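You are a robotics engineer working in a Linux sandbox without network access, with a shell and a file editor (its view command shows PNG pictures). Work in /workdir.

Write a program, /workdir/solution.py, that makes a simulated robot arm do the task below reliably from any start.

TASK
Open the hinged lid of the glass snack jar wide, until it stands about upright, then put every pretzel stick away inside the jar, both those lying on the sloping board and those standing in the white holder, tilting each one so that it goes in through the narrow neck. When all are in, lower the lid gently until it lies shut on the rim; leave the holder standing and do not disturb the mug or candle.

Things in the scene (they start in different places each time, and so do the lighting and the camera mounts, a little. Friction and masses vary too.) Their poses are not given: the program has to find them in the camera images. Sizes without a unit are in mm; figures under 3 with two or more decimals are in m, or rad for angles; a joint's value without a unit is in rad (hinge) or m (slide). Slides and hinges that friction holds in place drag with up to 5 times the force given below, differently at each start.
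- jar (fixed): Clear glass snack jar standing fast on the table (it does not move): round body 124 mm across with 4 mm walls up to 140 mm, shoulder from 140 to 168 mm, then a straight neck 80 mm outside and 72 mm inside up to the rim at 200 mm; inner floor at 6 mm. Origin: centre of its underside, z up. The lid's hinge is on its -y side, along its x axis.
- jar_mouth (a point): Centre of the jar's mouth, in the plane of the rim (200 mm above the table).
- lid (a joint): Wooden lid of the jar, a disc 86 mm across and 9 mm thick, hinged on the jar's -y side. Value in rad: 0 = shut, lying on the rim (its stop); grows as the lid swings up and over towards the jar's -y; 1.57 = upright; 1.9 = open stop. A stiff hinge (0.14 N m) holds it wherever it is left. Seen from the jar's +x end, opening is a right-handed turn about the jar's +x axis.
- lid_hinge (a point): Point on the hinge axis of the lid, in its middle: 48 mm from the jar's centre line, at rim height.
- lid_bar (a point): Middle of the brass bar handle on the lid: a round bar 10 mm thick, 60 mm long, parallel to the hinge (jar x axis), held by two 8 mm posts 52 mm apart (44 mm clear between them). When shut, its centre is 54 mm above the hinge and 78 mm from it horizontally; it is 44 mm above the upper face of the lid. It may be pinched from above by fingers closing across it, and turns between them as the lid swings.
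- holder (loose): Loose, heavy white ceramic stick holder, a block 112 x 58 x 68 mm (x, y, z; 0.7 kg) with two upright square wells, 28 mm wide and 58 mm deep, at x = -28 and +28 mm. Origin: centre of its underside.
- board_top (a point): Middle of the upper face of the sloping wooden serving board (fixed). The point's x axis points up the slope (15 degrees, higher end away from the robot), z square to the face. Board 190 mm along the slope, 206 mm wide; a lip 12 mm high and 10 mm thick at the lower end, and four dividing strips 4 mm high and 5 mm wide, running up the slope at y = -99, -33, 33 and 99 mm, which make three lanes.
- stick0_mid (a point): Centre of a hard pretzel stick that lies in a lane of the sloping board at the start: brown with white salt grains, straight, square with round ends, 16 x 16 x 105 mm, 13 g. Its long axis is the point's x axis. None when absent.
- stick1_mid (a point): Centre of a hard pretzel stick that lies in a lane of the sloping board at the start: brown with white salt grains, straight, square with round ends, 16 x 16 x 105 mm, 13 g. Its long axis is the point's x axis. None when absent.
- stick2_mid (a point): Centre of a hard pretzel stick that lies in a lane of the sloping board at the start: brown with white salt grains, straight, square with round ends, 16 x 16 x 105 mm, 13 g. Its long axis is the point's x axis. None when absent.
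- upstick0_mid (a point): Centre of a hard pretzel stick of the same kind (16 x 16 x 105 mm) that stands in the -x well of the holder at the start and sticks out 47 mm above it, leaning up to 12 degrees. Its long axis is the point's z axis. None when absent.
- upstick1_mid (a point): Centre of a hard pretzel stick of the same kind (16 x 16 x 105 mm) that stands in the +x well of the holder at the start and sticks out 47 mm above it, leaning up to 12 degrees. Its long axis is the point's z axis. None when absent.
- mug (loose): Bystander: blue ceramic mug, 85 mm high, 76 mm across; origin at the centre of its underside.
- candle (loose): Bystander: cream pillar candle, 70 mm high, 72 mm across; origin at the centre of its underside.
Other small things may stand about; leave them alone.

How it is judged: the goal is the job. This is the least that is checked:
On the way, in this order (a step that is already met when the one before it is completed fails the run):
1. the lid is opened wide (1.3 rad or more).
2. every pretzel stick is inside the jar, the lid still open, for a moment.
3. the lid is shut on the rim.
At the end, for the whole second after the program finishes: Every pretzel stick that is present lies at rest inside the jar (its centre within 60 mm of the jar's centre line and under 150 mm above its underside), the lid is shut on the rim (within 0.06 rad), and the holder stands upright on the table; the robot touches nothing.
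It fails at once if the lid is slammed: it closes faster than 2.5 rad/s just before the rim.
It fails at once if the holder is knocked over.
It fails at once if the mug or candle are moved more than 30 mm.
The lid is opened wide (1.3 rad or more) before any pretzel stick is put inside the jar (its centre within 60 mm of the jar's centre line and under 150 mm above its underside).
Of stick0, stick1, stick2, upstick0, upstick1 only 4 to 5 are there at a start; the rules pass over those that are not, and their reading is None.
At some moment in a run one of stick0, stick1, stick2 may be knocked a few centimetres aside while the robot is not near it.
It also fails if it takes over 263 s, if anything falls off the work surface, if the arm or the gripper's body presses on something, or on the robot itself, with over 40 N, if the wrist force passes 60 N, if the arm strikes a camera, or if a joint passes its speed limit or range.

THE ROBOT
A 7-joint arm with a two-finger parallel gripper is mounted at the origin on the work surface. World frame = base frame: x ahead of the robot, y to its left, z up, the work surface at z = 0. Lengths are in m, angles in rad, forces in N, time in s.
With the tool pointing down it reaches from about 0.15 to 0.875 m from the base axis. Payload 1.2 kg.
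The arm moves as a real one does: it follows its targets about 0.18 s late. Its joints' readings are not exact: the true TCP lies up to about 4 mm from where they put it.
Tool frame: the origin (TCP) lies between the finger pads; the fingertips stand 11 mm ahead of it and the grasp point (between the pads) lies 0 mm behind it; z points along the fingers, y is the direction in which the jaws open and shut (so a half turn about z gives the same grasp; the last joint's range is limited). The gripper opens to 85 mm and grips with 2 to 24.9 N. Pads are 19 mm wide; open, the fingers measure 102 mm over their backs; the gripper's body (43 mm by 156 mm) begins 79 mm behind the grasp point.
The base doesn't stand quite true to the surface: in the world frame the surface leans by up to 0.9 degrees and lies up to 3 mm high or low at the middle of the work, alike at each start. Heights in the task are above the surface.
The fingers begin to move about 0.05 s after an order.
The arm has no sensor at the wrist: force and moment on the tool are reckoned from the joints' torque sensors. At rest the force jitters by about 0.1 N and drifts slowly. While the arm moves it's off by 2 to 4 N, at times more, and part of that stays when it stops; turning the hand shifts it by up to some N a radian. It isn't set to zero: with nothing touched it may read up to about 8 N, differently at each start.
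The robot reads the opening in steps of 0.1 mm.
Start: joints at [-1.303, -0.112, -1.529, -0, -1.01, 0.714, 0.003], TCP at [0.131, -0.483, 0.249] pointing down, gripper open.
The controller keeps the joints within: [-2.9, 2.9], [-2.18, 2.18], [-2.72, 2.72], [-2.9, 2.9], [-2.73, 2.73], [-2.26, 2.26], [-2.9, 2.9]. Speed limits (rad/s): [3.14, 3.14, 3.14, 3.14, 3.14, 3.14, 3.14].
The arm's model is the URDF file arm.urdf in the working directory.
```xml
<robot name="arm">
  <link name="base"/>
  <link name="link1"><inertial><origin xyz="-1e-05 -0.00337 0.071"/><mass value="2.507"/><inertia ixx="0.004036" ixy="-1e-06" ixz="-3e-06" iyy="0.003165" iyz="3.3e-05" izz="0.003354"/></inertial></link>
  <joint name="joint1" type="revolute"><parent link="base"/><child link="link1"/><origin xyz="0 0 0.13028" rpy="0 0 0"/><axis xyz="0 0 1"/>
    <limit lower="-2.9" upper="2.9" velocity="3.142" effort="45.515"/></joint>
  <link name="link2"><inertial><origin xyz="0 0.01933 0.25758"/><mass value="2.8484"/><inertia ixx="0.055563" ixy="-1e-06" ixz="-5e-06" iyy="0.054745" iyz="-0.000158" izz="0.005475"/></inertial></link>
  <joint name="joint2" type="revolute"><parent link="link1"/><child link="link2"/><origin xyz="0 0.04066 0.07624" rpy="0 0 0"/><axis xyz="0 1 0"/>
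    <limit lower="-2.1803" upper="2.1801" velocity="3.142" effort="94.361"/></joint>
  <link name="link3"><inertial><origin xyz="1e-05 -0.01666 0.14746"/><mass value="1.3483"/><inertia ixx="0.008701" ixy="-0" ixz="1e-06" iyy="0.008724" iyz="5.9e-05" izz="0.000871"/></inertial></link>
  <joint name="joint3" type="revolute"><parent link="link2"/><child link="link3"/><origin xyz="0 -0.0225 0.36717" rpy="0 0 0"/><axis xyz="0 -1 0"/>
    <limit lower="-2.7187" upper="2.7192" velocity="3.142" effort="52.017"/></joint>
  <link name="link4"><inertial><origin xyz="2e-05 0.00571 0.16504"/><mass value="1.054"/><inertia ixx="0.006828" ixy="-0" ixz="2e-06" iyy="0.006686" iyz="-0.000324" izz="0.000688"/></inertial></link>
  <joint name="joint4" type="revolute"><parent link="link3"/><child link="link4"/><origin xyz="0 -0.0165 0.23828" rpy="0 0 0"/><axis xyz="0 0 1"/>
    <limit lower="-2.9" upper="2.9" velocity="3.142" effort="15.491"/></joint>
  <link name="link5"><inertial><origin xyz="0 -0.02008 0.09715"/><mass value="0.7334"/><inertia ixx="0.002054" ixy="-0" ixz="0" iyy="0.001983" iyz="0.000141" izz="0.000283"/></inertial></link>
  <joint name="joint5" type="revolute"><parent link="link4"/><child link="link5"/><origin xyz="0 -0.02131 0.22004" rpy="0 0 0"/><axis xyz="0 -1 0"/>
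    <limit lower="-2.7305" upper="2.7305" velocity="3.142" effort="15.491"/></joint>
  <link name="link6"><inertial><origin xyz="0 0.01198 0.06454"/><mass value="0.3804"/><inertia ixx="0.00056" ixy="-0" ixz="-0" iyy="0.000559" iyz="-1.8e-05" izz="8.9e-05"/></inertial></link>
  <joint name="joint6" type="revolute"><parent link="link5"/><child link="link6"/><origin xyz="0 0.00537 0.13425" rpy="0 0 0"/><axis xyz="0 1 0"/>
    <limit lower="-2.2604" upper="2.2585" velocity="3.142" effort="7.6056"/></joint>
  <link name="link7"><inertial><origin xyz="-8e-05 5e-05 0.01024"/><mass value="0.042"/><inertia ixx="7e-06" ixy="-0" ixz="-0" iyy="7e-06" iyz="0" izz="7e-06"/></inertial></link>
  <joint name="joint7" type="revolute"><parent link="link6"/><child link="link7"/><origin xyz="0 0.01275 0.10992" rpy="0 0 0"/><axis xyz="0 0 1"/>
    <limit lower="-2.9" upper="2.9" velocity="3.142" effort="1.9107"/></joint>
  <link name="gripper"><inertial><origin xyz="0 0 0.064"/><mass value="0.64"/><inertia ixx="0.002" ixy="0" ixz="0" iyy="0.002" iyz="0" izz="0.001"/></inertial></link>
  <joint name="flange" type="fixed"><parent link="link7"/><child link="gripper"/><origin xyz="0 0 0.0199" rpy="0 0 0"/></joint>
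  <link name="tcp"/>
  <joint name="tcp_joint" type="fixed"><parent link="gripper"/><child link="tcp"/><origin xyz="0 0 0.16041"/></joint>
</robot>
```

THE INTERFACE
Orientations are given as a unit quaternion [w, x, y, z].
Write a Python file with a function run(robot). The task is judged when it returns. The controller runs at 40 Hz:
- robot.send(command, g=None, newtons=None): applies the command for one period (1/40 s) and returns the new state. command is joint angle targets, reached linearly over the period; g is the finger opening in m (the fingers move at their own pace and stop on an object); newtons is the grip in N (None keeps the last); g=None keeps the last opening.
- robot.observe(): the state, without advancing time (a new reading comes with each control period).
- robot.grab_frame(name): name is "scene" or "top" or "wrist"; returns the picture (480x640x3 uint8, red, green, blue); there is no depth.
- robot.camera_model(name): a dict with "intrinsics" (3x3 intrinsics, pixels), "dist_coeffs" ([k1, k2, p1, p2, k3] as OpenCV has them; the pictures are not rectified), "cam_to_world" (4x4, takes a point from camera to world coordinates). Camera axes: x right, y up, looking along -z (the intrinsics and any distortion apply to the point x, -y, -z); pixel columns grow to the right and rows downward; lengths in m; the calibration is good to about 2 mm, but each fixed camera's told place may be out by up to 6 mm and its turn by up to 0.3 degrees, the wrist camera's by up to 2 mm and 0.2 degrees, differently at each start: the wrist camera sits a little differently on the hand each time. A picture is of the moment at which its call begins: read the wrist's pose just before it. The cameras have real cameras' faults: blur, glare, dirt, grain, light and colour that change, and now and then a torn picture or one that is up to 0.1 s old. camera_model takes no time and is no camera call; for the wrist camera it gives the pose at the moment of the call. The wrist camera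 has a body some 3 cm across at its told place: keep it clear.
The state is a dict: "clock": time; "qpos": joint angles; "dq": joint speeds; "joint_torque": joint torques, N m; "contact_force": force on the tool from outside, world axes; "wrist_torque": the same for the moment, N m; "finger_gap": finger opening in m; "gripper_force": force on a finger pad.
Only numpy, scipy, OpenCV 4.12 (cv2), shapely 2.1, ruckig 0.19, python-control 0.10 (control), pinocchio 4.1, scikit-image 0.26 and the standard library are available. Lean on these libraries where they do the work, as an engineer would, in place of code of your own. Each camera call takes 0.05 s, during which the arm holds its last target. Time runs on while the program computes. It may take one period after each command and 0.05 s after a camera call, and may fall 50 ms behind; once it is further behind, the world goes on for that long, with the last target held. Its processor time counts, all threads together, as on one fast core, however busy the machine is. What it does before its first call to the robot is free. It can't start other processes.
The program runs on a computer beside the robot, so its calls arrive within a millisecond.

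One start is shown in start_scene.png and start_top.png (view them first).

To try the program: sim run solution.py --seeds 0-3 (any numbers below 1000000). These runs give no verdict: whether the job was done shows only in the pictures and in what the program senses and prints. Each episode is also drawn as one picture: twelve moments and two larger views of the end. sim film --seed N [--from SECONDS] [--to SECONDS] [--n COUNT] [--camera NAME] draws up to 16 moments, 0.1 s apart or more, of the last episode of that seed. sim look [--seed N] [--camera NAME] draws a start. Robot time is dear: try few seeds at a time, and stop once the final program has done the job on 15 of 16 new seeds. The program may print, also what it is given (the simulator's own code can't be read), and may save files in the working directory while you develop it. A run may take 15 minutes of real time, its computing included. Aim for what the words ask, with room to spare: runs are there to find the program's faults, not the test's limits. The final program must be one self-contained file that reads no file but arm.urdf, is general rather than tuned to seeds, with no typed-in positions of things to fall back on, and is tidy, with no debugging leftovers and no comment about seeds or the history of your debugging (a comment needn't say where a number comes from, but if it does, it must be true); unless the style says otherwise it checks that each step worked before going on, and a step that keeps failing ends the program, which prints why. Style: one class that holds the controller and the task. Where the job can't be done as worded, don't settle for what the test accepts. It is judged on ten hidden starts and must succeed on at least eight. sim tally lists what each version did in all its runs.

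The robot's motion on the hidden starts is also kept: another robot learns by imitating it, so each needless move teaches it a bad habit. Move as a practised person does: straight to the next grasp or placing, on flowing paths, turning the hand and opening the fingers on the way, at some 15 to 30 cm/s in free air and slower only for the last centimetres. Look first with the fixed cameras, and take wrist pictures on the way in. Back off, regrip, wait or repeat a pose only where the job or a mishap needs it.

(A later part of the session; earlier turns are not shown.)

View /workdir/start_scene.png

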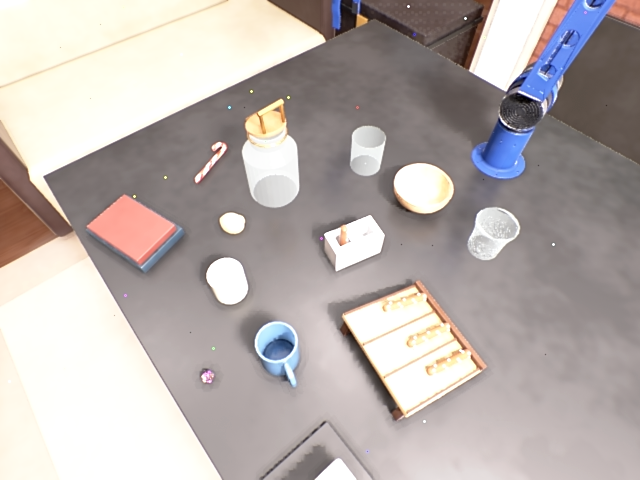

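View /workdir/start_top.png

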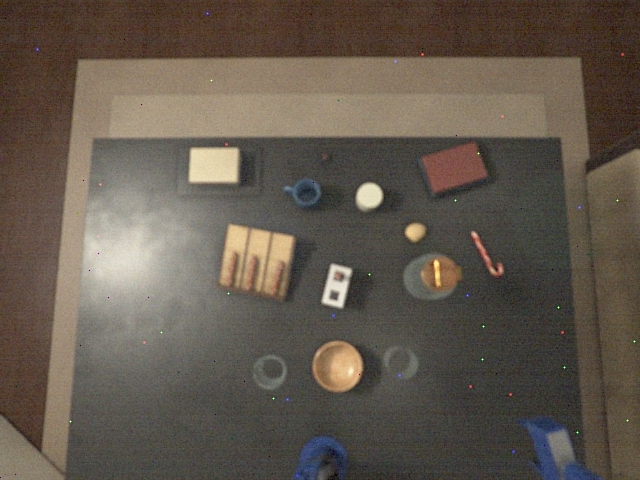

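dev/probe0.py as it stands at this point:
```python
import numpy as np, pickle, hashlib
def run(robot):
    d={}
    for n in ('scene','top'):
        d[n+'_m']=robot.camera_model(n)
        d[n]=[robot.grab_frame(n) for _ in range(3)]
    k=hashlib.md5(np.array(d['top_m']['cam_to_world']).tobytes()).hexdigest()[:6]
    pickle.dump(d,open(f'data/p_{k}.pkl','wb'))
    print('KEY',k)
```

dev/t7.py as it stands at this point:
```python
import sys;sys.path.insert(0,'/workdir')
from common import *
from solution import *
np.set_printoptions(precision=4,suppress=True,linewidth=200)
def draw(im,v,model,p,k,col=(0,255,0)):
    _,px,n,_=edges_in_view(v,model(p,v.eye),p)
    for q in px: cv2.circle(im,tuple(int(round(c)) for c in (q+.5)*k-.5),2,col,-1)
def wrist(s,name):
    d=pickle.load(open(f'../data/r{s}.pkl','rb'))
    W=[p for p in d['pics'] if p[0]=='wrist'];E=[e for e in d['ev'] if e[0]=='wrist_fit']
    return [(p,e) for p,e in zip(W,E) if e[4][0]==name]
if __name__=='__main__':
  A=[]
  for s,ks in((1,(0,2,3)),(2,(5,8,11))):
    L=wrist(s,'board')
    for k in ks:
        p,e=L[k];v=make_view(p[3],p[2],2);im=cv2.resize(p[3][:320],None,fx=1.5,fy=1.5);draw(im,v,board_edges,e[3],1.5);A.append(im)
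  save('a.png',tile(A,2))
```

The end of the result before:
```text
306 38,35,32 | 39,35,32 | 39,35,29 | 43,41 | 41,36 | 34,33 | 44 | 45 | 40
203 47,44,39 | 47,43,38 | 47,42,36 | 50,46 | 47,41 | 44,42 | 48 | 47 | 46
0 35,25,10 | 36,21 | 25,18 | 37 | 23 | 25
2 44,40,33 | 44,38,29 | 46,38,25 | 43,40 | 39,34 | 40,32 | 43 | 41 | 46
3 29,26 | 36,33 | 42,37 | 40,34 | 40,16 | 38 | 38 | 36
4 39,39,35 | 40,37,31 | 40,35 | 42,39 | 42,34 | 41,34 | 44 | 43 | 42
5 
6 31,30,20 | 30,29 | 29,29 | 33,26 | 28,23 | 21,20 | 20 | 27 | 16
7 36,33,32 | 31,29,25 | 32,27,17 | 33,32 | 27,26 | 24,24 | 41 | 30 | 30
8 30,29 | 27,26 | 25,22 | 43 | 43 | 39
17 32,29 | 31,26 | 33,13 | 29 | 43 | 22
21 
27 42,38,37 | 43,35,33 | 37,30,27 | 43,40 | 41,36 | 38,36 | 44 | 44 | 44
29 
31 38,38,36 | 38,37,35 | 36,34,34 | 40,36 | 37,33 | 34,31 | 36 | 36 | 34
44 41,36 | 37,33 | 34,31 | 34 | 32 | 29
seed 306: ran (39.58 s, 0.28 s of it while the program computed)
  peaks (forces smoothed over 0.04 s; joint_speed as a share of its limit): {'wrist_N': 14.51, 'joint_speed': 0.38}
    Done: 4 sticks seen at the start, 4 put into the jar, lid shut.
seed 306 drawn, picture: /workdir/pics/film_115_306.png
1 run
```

```bash
cd /workdir && sim run dev/probe0.py --seeds 400-447 > dev/out.txt; python - <<'P'
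import re,os
for l in open('dev/out.txt'):
    m=re.match(r'seed (\d+):',l)
    if m: s=m[1]
    m=re.search(r'KEY (\w+)',l)
    if m: os.replace(f'data/p_{m[1]}.pkl',f'data/s{s}.pkl')
P
cat > dev/g8.py <<'E'
from t7 import *
np.set_printoptions(precision=0)
A=[]
for i in range(400,448):
    d=load(i);I={n:np.sort(d[n][:3],0)[1] for n in('scene','top')};V={n:make_view(I[n],d[n+'_m']) for n in I}
    F=[f(V) for f in(find_jar,find_holder,find_board)]
    if not all(F): print(i,'FAIL',F);continue
    cr=np.array([[find_standing(V[c],h,w)[1] for c,h in F[1].items()] for w in(0,1)]);m=cr.mean(1);st=[w for w in(0,1) if m[w]>=min(28,m.max())]
    ly,c=find_lying([V[c] for c in F[2]],F[2].values());cam=list(F[2])[0]
    print(i,len(st),len(ly),'crust',*cr,'ly',np.array(c),np.array(find_lying([V[cam]],[F[2][cam]])[1]),[list(f) for f in F if len(f)<2],(F[0]['top']-F[0]['scene'])*1e3 if len(F[0])==2 else '')
    im=I['scene'].copy();v=V['scene']
    for mm,f in zip((jar_edges,holder_edges,board_edges),F):
        p=list(f.values())[0]
        for q in edges_in_view(v,mm(p,v.eye),p)[1].round().astype(int): im[q[1],q[0]]=(0,255,0)
    im=im[50:430,215:535].copy();cv2.putText(im,f'{i} {len(st)}+{len(ly)}',(5,20),0,.7,(0,255,0),2);A.append(im)
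save('a.png',tile(A[:24],6));save('b.png',tile(A[24:],6))
E
cd dev; python g8.py
```

View /workdir/pics/a.png

View /workdir/pics/b.png

```text
400 2 3 crust [92. 46.] [92. 41.] ly [33. 32. 30.] [48. 47. 43.] [] [ 10.   3.   2.   3. -17.]
401 2 3 crust [104.  36.] [109.  43.] ly [37. 35. 34.] [49. 49. 48.] [] [  2.   6.   3. -22. -10.]
402 2 3 crust [74. 62.] [70. 61.] ly [37. 36. 36.] [46. 45. 43.] [] [  2.  19.   1.  -5. -10.]
403 2 3 crust [70. 34.] [77. 34.] ly [18. 17. 14.] [24. 20. 17.] [] [  3.   8.   1. -30. -19.]
404 2 2 crust [103.  54.] [95. 51.] ly [36. 36.] [47. 46.] [] [-3.  4.  2. 36. 32.]
405 2 3 crust [104.  37.] [104.  33.] ly [32. 32. 32.] [51. 51. 47.] [] [  5.  -0.  -0.  39. -22.]
406 2 3 crust [99. 48.] [105.  48.] ly [35. 30. 28.] [47. 43. 42.] [] [ 2.  1.  1. 39.  8.]
407 2 3 crust [102.  34.] [101.  37.] ly [29. 29. 28.] [42. 40. 40.] [] [13.  5.  2. 44.  9.]
408 1 3 crust [12. 20.] [96. 68.] ly [46. 45. 45.] [52. 51. 50.] [] [   7.   -8.    2.  218. -120.]
409 1 3 crust [-0. -1.] [93. 37.] ly [15. 13. 13.] [20. 19. 17.] [] [ -8.   1.   3.   2. -16.]
410 2 3 crust [95. 26.] [94. 24.] ly [30. 29. 29.] [47. 47. 45.] [] [  5.  14.   1.  12. -11.]
411 2 3 crust [97.  4.] [98.  5.] ly [25. 24. 23.] [41. 38. 36.] [['scene']] 
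412 2 3 crust [51. 28.] [51. 30.] ly [21. 18. 18.] [27. 24. 22.] [] [  0.  10.   1.   8. -26.]
413 2 2 crust [79. 50.] [84. 51.] ly [30. 28.] [33. 29.] [] [  4.   5.   1.  33. -48.]
414 1 3 crust [63. 21.] [6. 1.] ly [22. 22. 21.] [29. 26. 24.] [] [  4.  11.   2.  41. -27.]
415 2 2 crust [82. 45.] [75. 44.] ly [36. 35.] [51. 51.] [] [  2.   2.   2. -14.   7.]
416 2 2 crust [74. 46.] [34. 33.] ly [35. 33.] [39. 38.] [] [ -3.   5.   2.  17. -37.]
417 2 3 crust [92. 40.] [95. 35.] ly [33. 33. 31.] [46. 45. 45.] [] [  5.  12.   3.  13. -49.]
418 2 3 crust [92. 45.] [88. 39.] ly [30. 27. 25.] [44. 39. 35.] [] [  5.   9.   1. -29.  -4.]
419 2 3 crust [97. 66.] [98. 58.] ly [36. 35. 34.] [50. 49. 48.] [] [ 11.   1.   1.  12. -10.]
420 2 3 crust [68. 41.] [72. 37.] ly [14. 11. 10.] [20. 12. 10.] [] [ -4.   2.  -1. -15.   1.]
421 2 3 crust [100.  39.] [93. 33.] ly [32. 30. 30.] [48. 46. 45.] [] [  5.   6.   0.   2. -19.]
422 2 3 crust [109.  64.] [104.  52.] ly [40. 39. 37.] [51. 50. 48.] [] [ 3.  7.  1. 15.  4.]
423 2 3 crust [88. 25.] [87. 17.] ly [28. 28. 28.] [43. 42. 41.] [] [  6.  10.   1.  42. -15.]
424 2 2 crust [88. 45.] [89. 38.] ly [29. 24.] [38. 33.] [] [  7.   4.   1.   9. -10.]
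425 2 3 crust [71. 50.] [69. 50.] ly [32. 27. 24.] [41. 35. 30.] [] [ 11.  11.  -0. -14. -10.]
426 2 2 crust [71. 46.] [69. 51.] ly [37. 36.] [46. 44.] [] [ 4. -2.  1. 46. 11.]
427 2 3 crust [102.  54.] [106.  52.] ly [31. 29. 27.] [37. 32. 29.] [] [ 1.  8.  3.  6. -5.]
428 2 3 crust [102.  21.] [98. 22.] ly [31. 31. 28.] [48. 46. 42.] [] [-5. -1.  3.  3.  1.]
429 1 3 crust [71. 60.] [ 5. 12.] ly [28. 28. 27.] [41. 40. 38.] [] [  9.  15.   1. 121. -14.]
430 2 3 crust [98. 31.] [101.  31.] ly [33. 31. 30.] [48. 45. 44.] [] [   3.    8.    3.   17. -117.]
431 2 3 crust [76. 39.] [82. 41.] ly [36. 34. 31.] [47. 45. 41.] [] [-0.  6. -1. -4.  6.]
432 2 3 crust [103.  48.] [103.  46.] ly [30. 30. 30.] [41. 39. 38.] [] [ -6.  10.   2.  19. -16.]
433 2 3 crust [82. 39.] [85. 45.] ly [27. 26. 18.] [33. 33. 17.] [] [ 4.  8. -1. -2.  8.]
434 2 3 crust [81. 37.] [75. 39.] ly [25. 21. 20.] [34. 29. 24.] [] [ 13.  -1.   0.  13. -12.]
435 2 3 crust [89. 55.] [88. 51.] ly [35. 32. 31.] [44. 44. 39.] [] [ 10.   6.   1.   6. -28.]
436 2 3 crust [63. 32.] [63. 36.] ly [24. 19. 10.] [21. 14. 13.] [] [  8.   0.   2. -18.  31.]
437 2 3 crust [103.  38.] [93. 49.] ly [36. 35. 35.] [48. 47. 46.] [] [ 5.  9.  2. 67. 10.]
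438 2 2 crust [107.  36.] [115.  32.] ly [31. 31.] [47. 45.] [] [ 12.   6.   2. -15. -19.]
439 2 2 crust [110.  32.] [113.  28.] ly [29. 28.] [45. 41.] [] [  3.  -0.   1. 143. -93.]
440 2 2 crust [89. 25.] [95. 25.] ly [31. 30.] [45. 44.] [] [ 1. -0.  1. 20. -6.]
441 2 2 crust [65. 20.] [71. 17.] ly [24. 24.] [34. 33.] [] [   4.    6.    2.   12. -106.]
442 2 3 crust [97. 28.] [97. 25.] ly [28. 28. 27.] [44. 44. 42.] [] [  6.   5.   1.   5. -19.]
443 2 2 crust [99. 63.] [96. 68.] ly [31. 31.] [32. 31. 11.] [] [  6.  -0.   2.  71. -30.]
444 1 3 crust [26. -1.] [99. 30.] ly [32. 29. 29.] [43. 42. 40.] [] [-0.  9.  0. 12.  6.]
445 2 3 crust [105.  50.] [107.  47.] ly [36. 35. 33.] [49. 48. 47.] [] [   0.    8.    1. -234. -164.]
446 2 2 crust [90. 58.] [85. 63.] ly [40. 38.] [47. 46.] [] [  9.  -2.   2.   5. -36.]
447 1 3 crust [107.  38.] [0. 1.] ly [32. 31. 29.] [45. 44. 42.] [] [  2.  -3.   1. -48. -14.]
```

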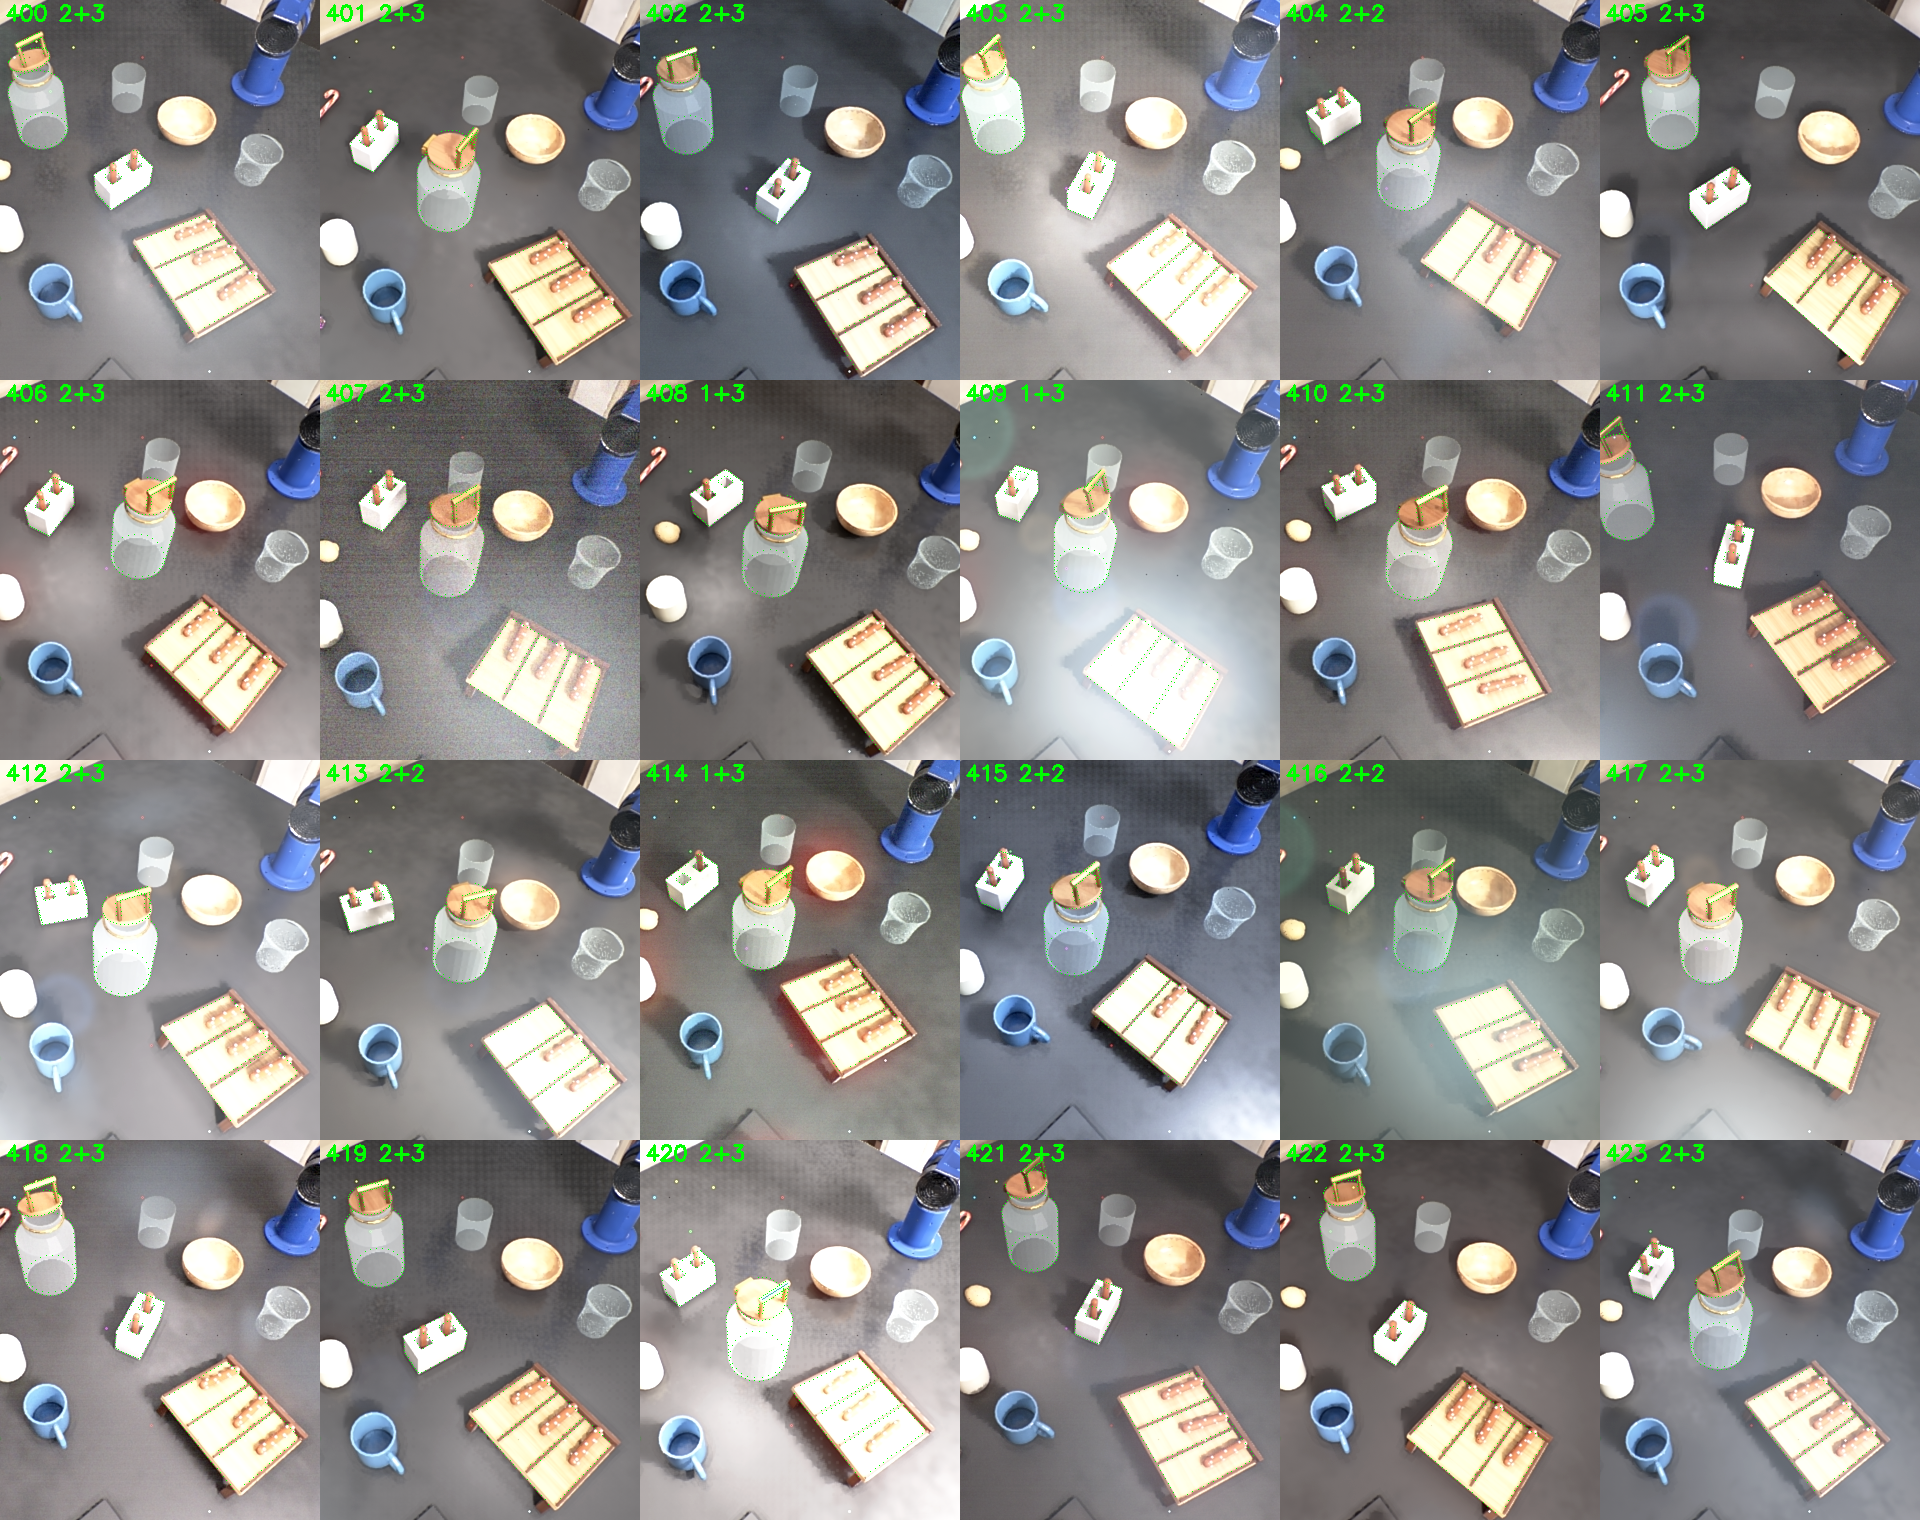

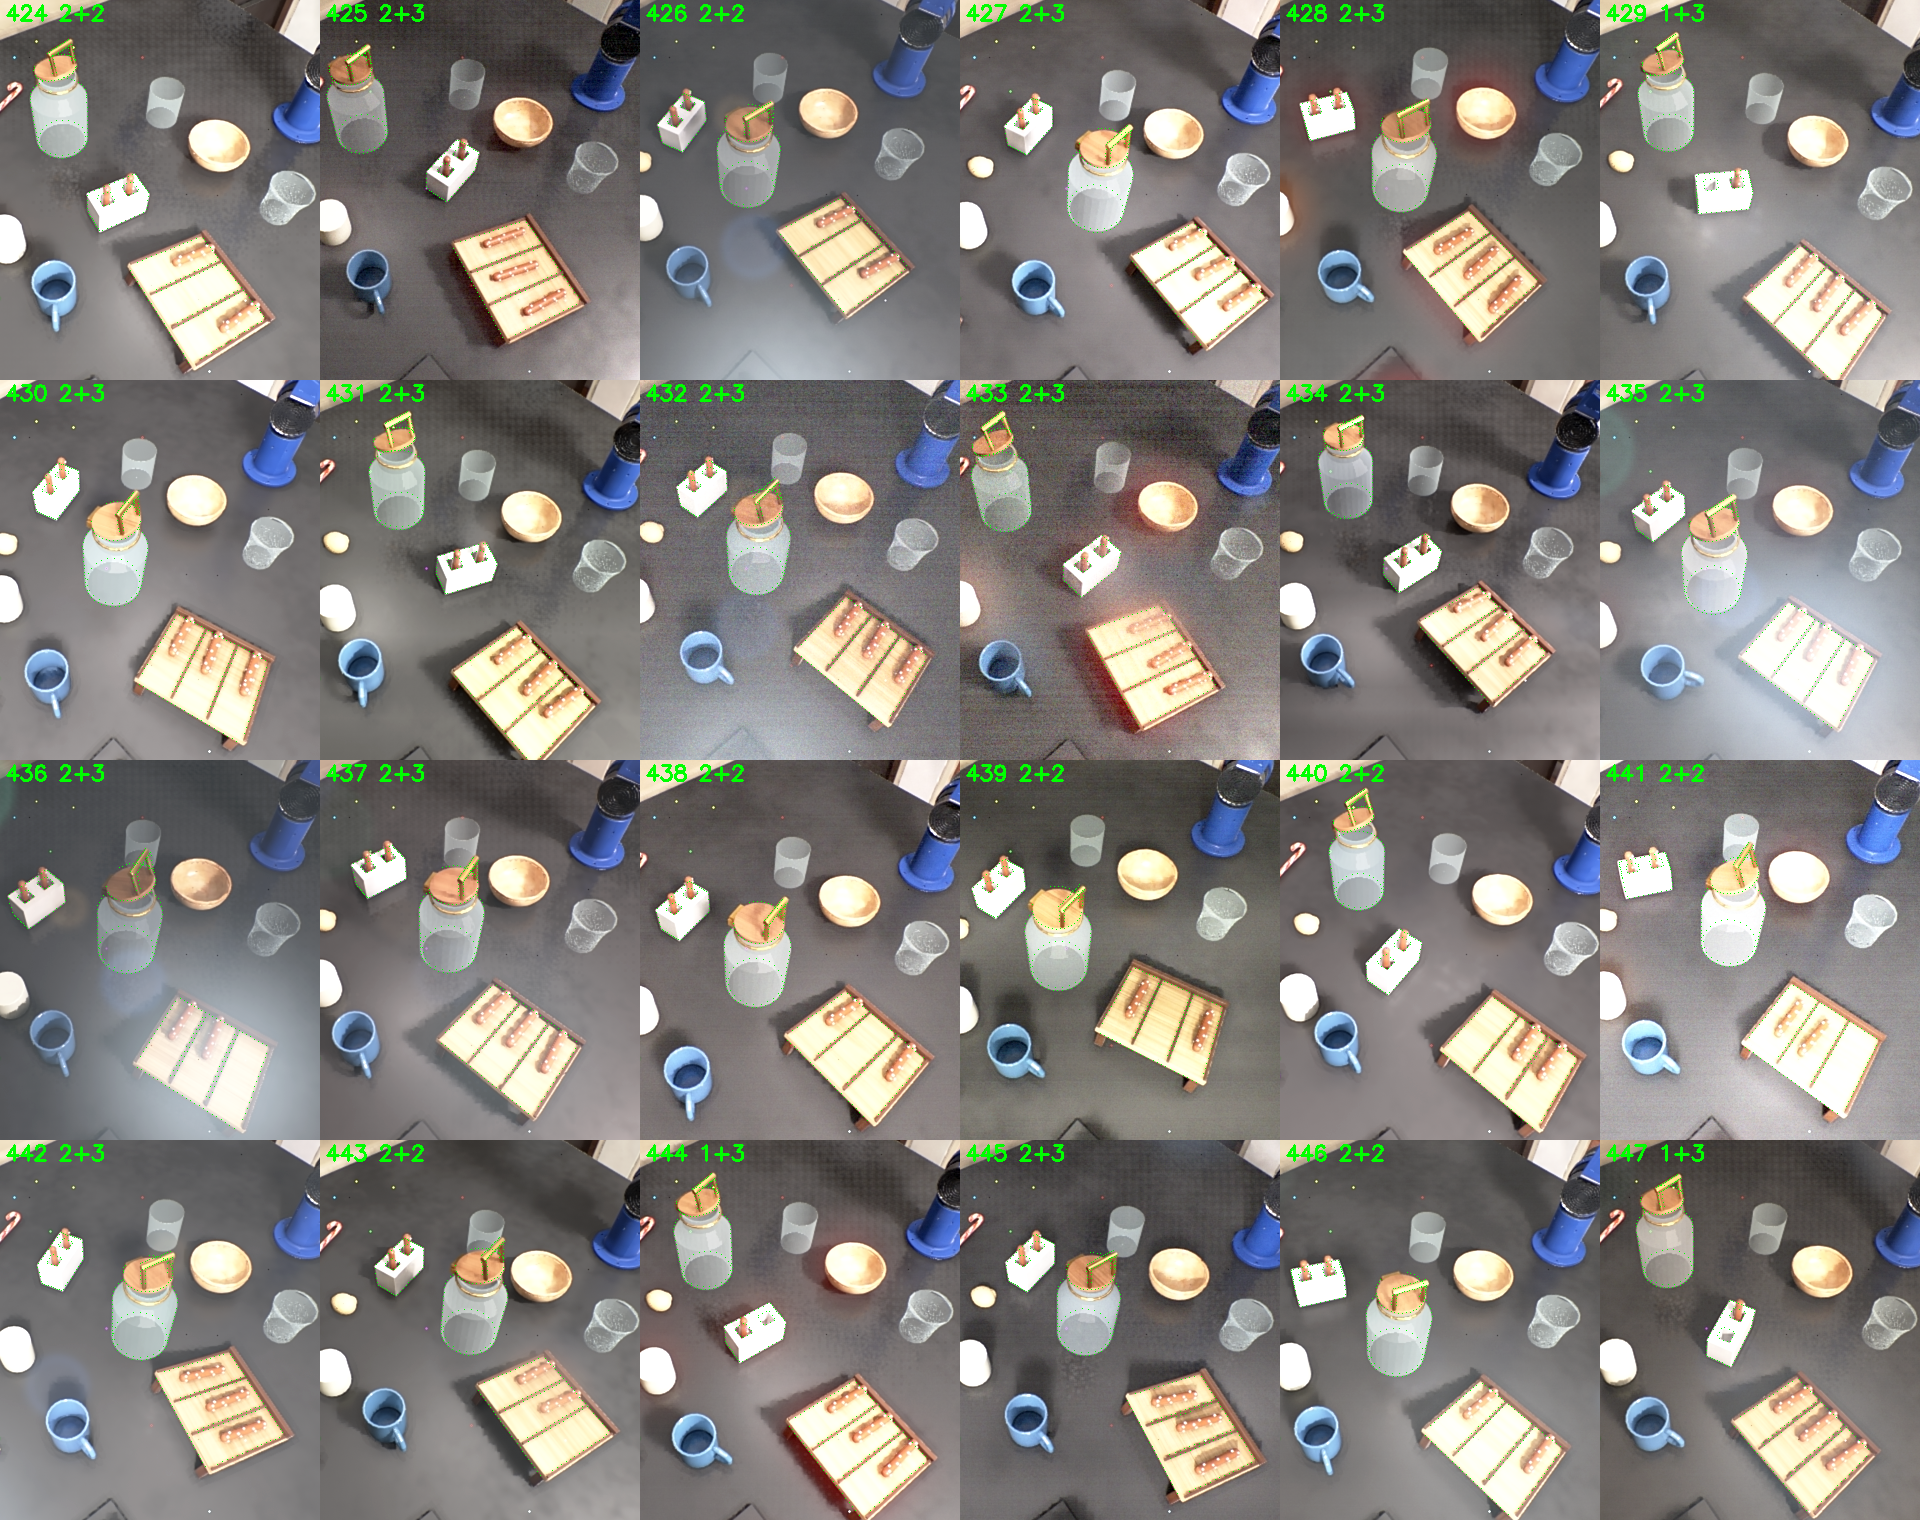

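```bash
cd /workdir && sim run solution.py --seeds 436,420 2>&1 | grep -v printed: | sed 's/peaks (.*limit)//'
```

```text
seed 436: ran (39.33 s, 0.28 s of it while the program computed)
  : {'wrist_N': 17.09, 'joint_speed': 0.52}
    Done: 5 sticks seen at the start, 4 put into the jar, lid shut.
seed 420: ran (43.45 s, 0.53 s of it while the program computed)
  : {'wrist_N': 19.04, 'joint_speed': 0.47}
    Done: 5 sticks seen at the start, 5 put into the jar, lid shut.
seed 420 drawn, picture: /workdir/pics/film_165_420.png
seed 436 drawn, picture: /workdir/pics/film_165_436.png
2 run
```

View /workdir/pics/film_165_436.png

```bash
cd /workdir && md5sum solution.py; sim run solution.py --seeds 500-507 2>&1 | grep -v printed: | sed 's/peaks (.*limit)//'
```

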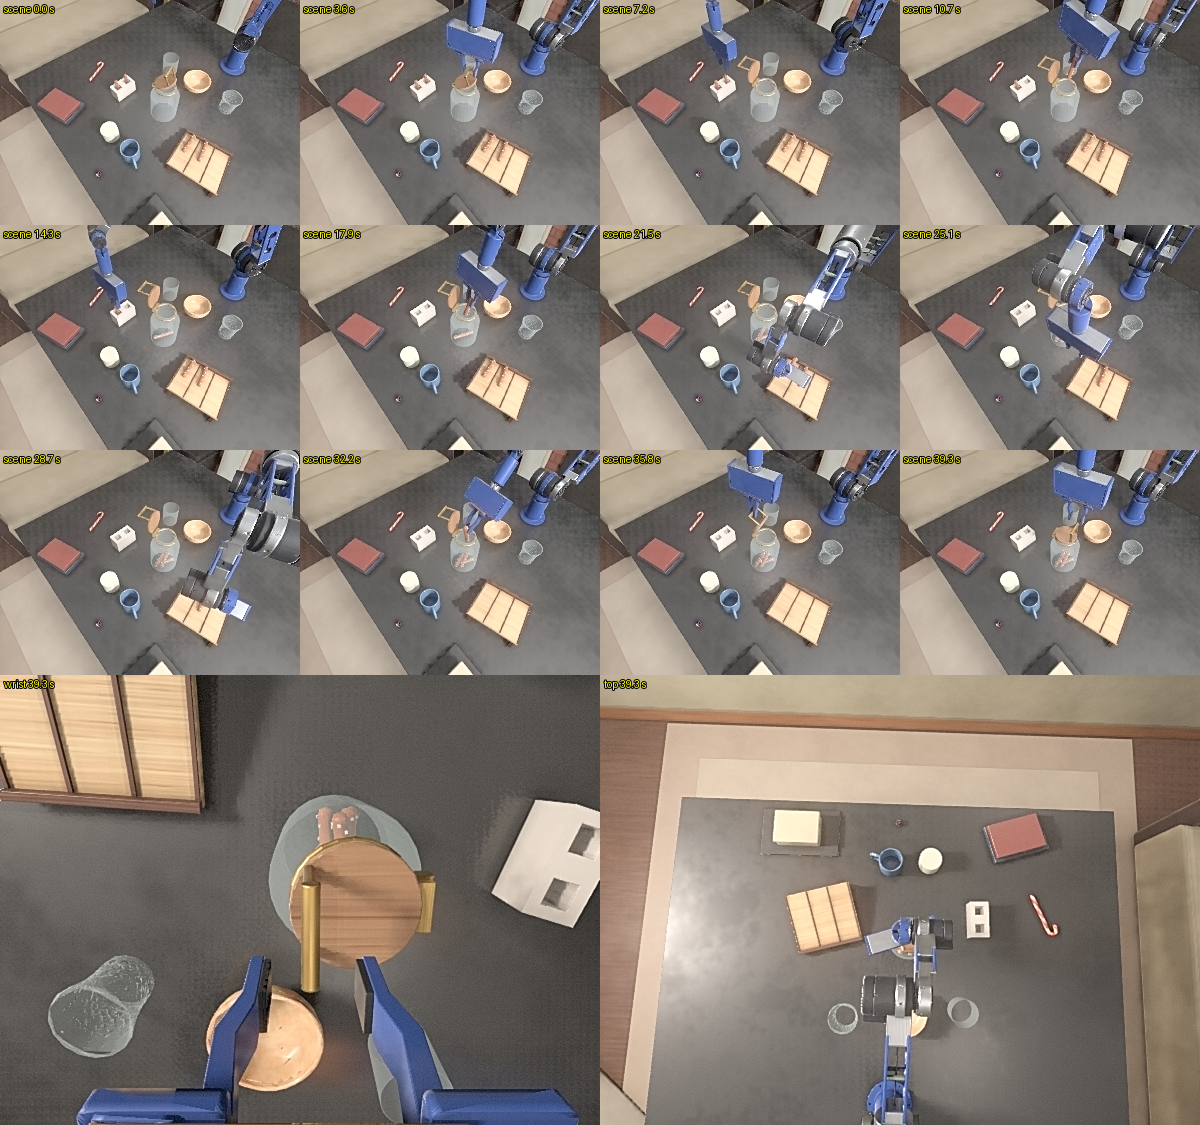

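```text
449d984b5d23e3541eb454c370f3f5a1  solution.py
seed 500: ran (44.73 s, 0.33 s of it while the program computed)
  : {'wrist_N': 13.91, 'joint_speed': 0.4}
    Done: 5 sticks seen at the start, 5 put into the jar, lid shut.
seed 501: ran (42.74 s, 0.39 s of it while the program computed)
  : {'wrist_N': 17.84, 'joint_speed': 0.39}
    Done: 5 sticks seen at the start, 5 put into the jar, lid shut.
seed 502: ran (45.15 s, 0.38 s of it while the program computed)
  : {'wrist_N': 14.01, 'joint_speed': 0.39}
    Done: 5 sticks seen at the start, 5 put into the jar, lid shut.
seed 503: ran (45.43 s, 0.33 s of it while the program computed)
  : {'wrist_N': 11.46, 'joint_speed': 0.41}
    Done: 5 sticks seen at the start, 5 put into the jar, lid shut.
seed 504: ran (38.5 s, 0.4 s of it while the program computed)
  : {'wrist_N': 16.19, 'joint_speed': 0.38}
    Done: 4 sticks seen at the start, 4 put into the jar, lid shut.
seed 505: ran (45.58 s, 0.36 s of it while the program computed)
  : {'wrist_N': 17.0, 'joint_speed': 0.36}
    Done: 5 sticks seen at the start, 5 put into the jar, lid shut.
seed 506: ran (36.4 s, 0.23 s of it while the program computed)
  : {'wrist_N': 18.66, 'joint_speed': 0.37}
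    Done: 4 sticks seen at the start, 4 put into the jar, lid shut.
seed 507: ran (36.12 s, 0.29 s of it while the program computed)
  : {'wrist_N': 18.06, 'joint_speed': 0.37}
    Done: 4 sticks seen at the start, 4 put into the jar, lid shut.
seed 500 drawn, picture: /workdir/pics/film_173_500.png
seed 501 drawn, picture: /workdir/pics/film_173_501.png
seed 502 drawn, picture: /workdir/pics/film_173_502.png
seed 503 drawn, picture: /workdir/pics/film_173_503.png
seed 504 drawn, picture: /workdir/pics/film_173_504.png
seed 505 drawn, picture: /workdir/pics/film_173_505.png
seed 506 drawn, picture: /workdir/pics/film_173_506.png
seed 507 drawn, picture: /workdir/pics/film_173_507.png
8 run
```

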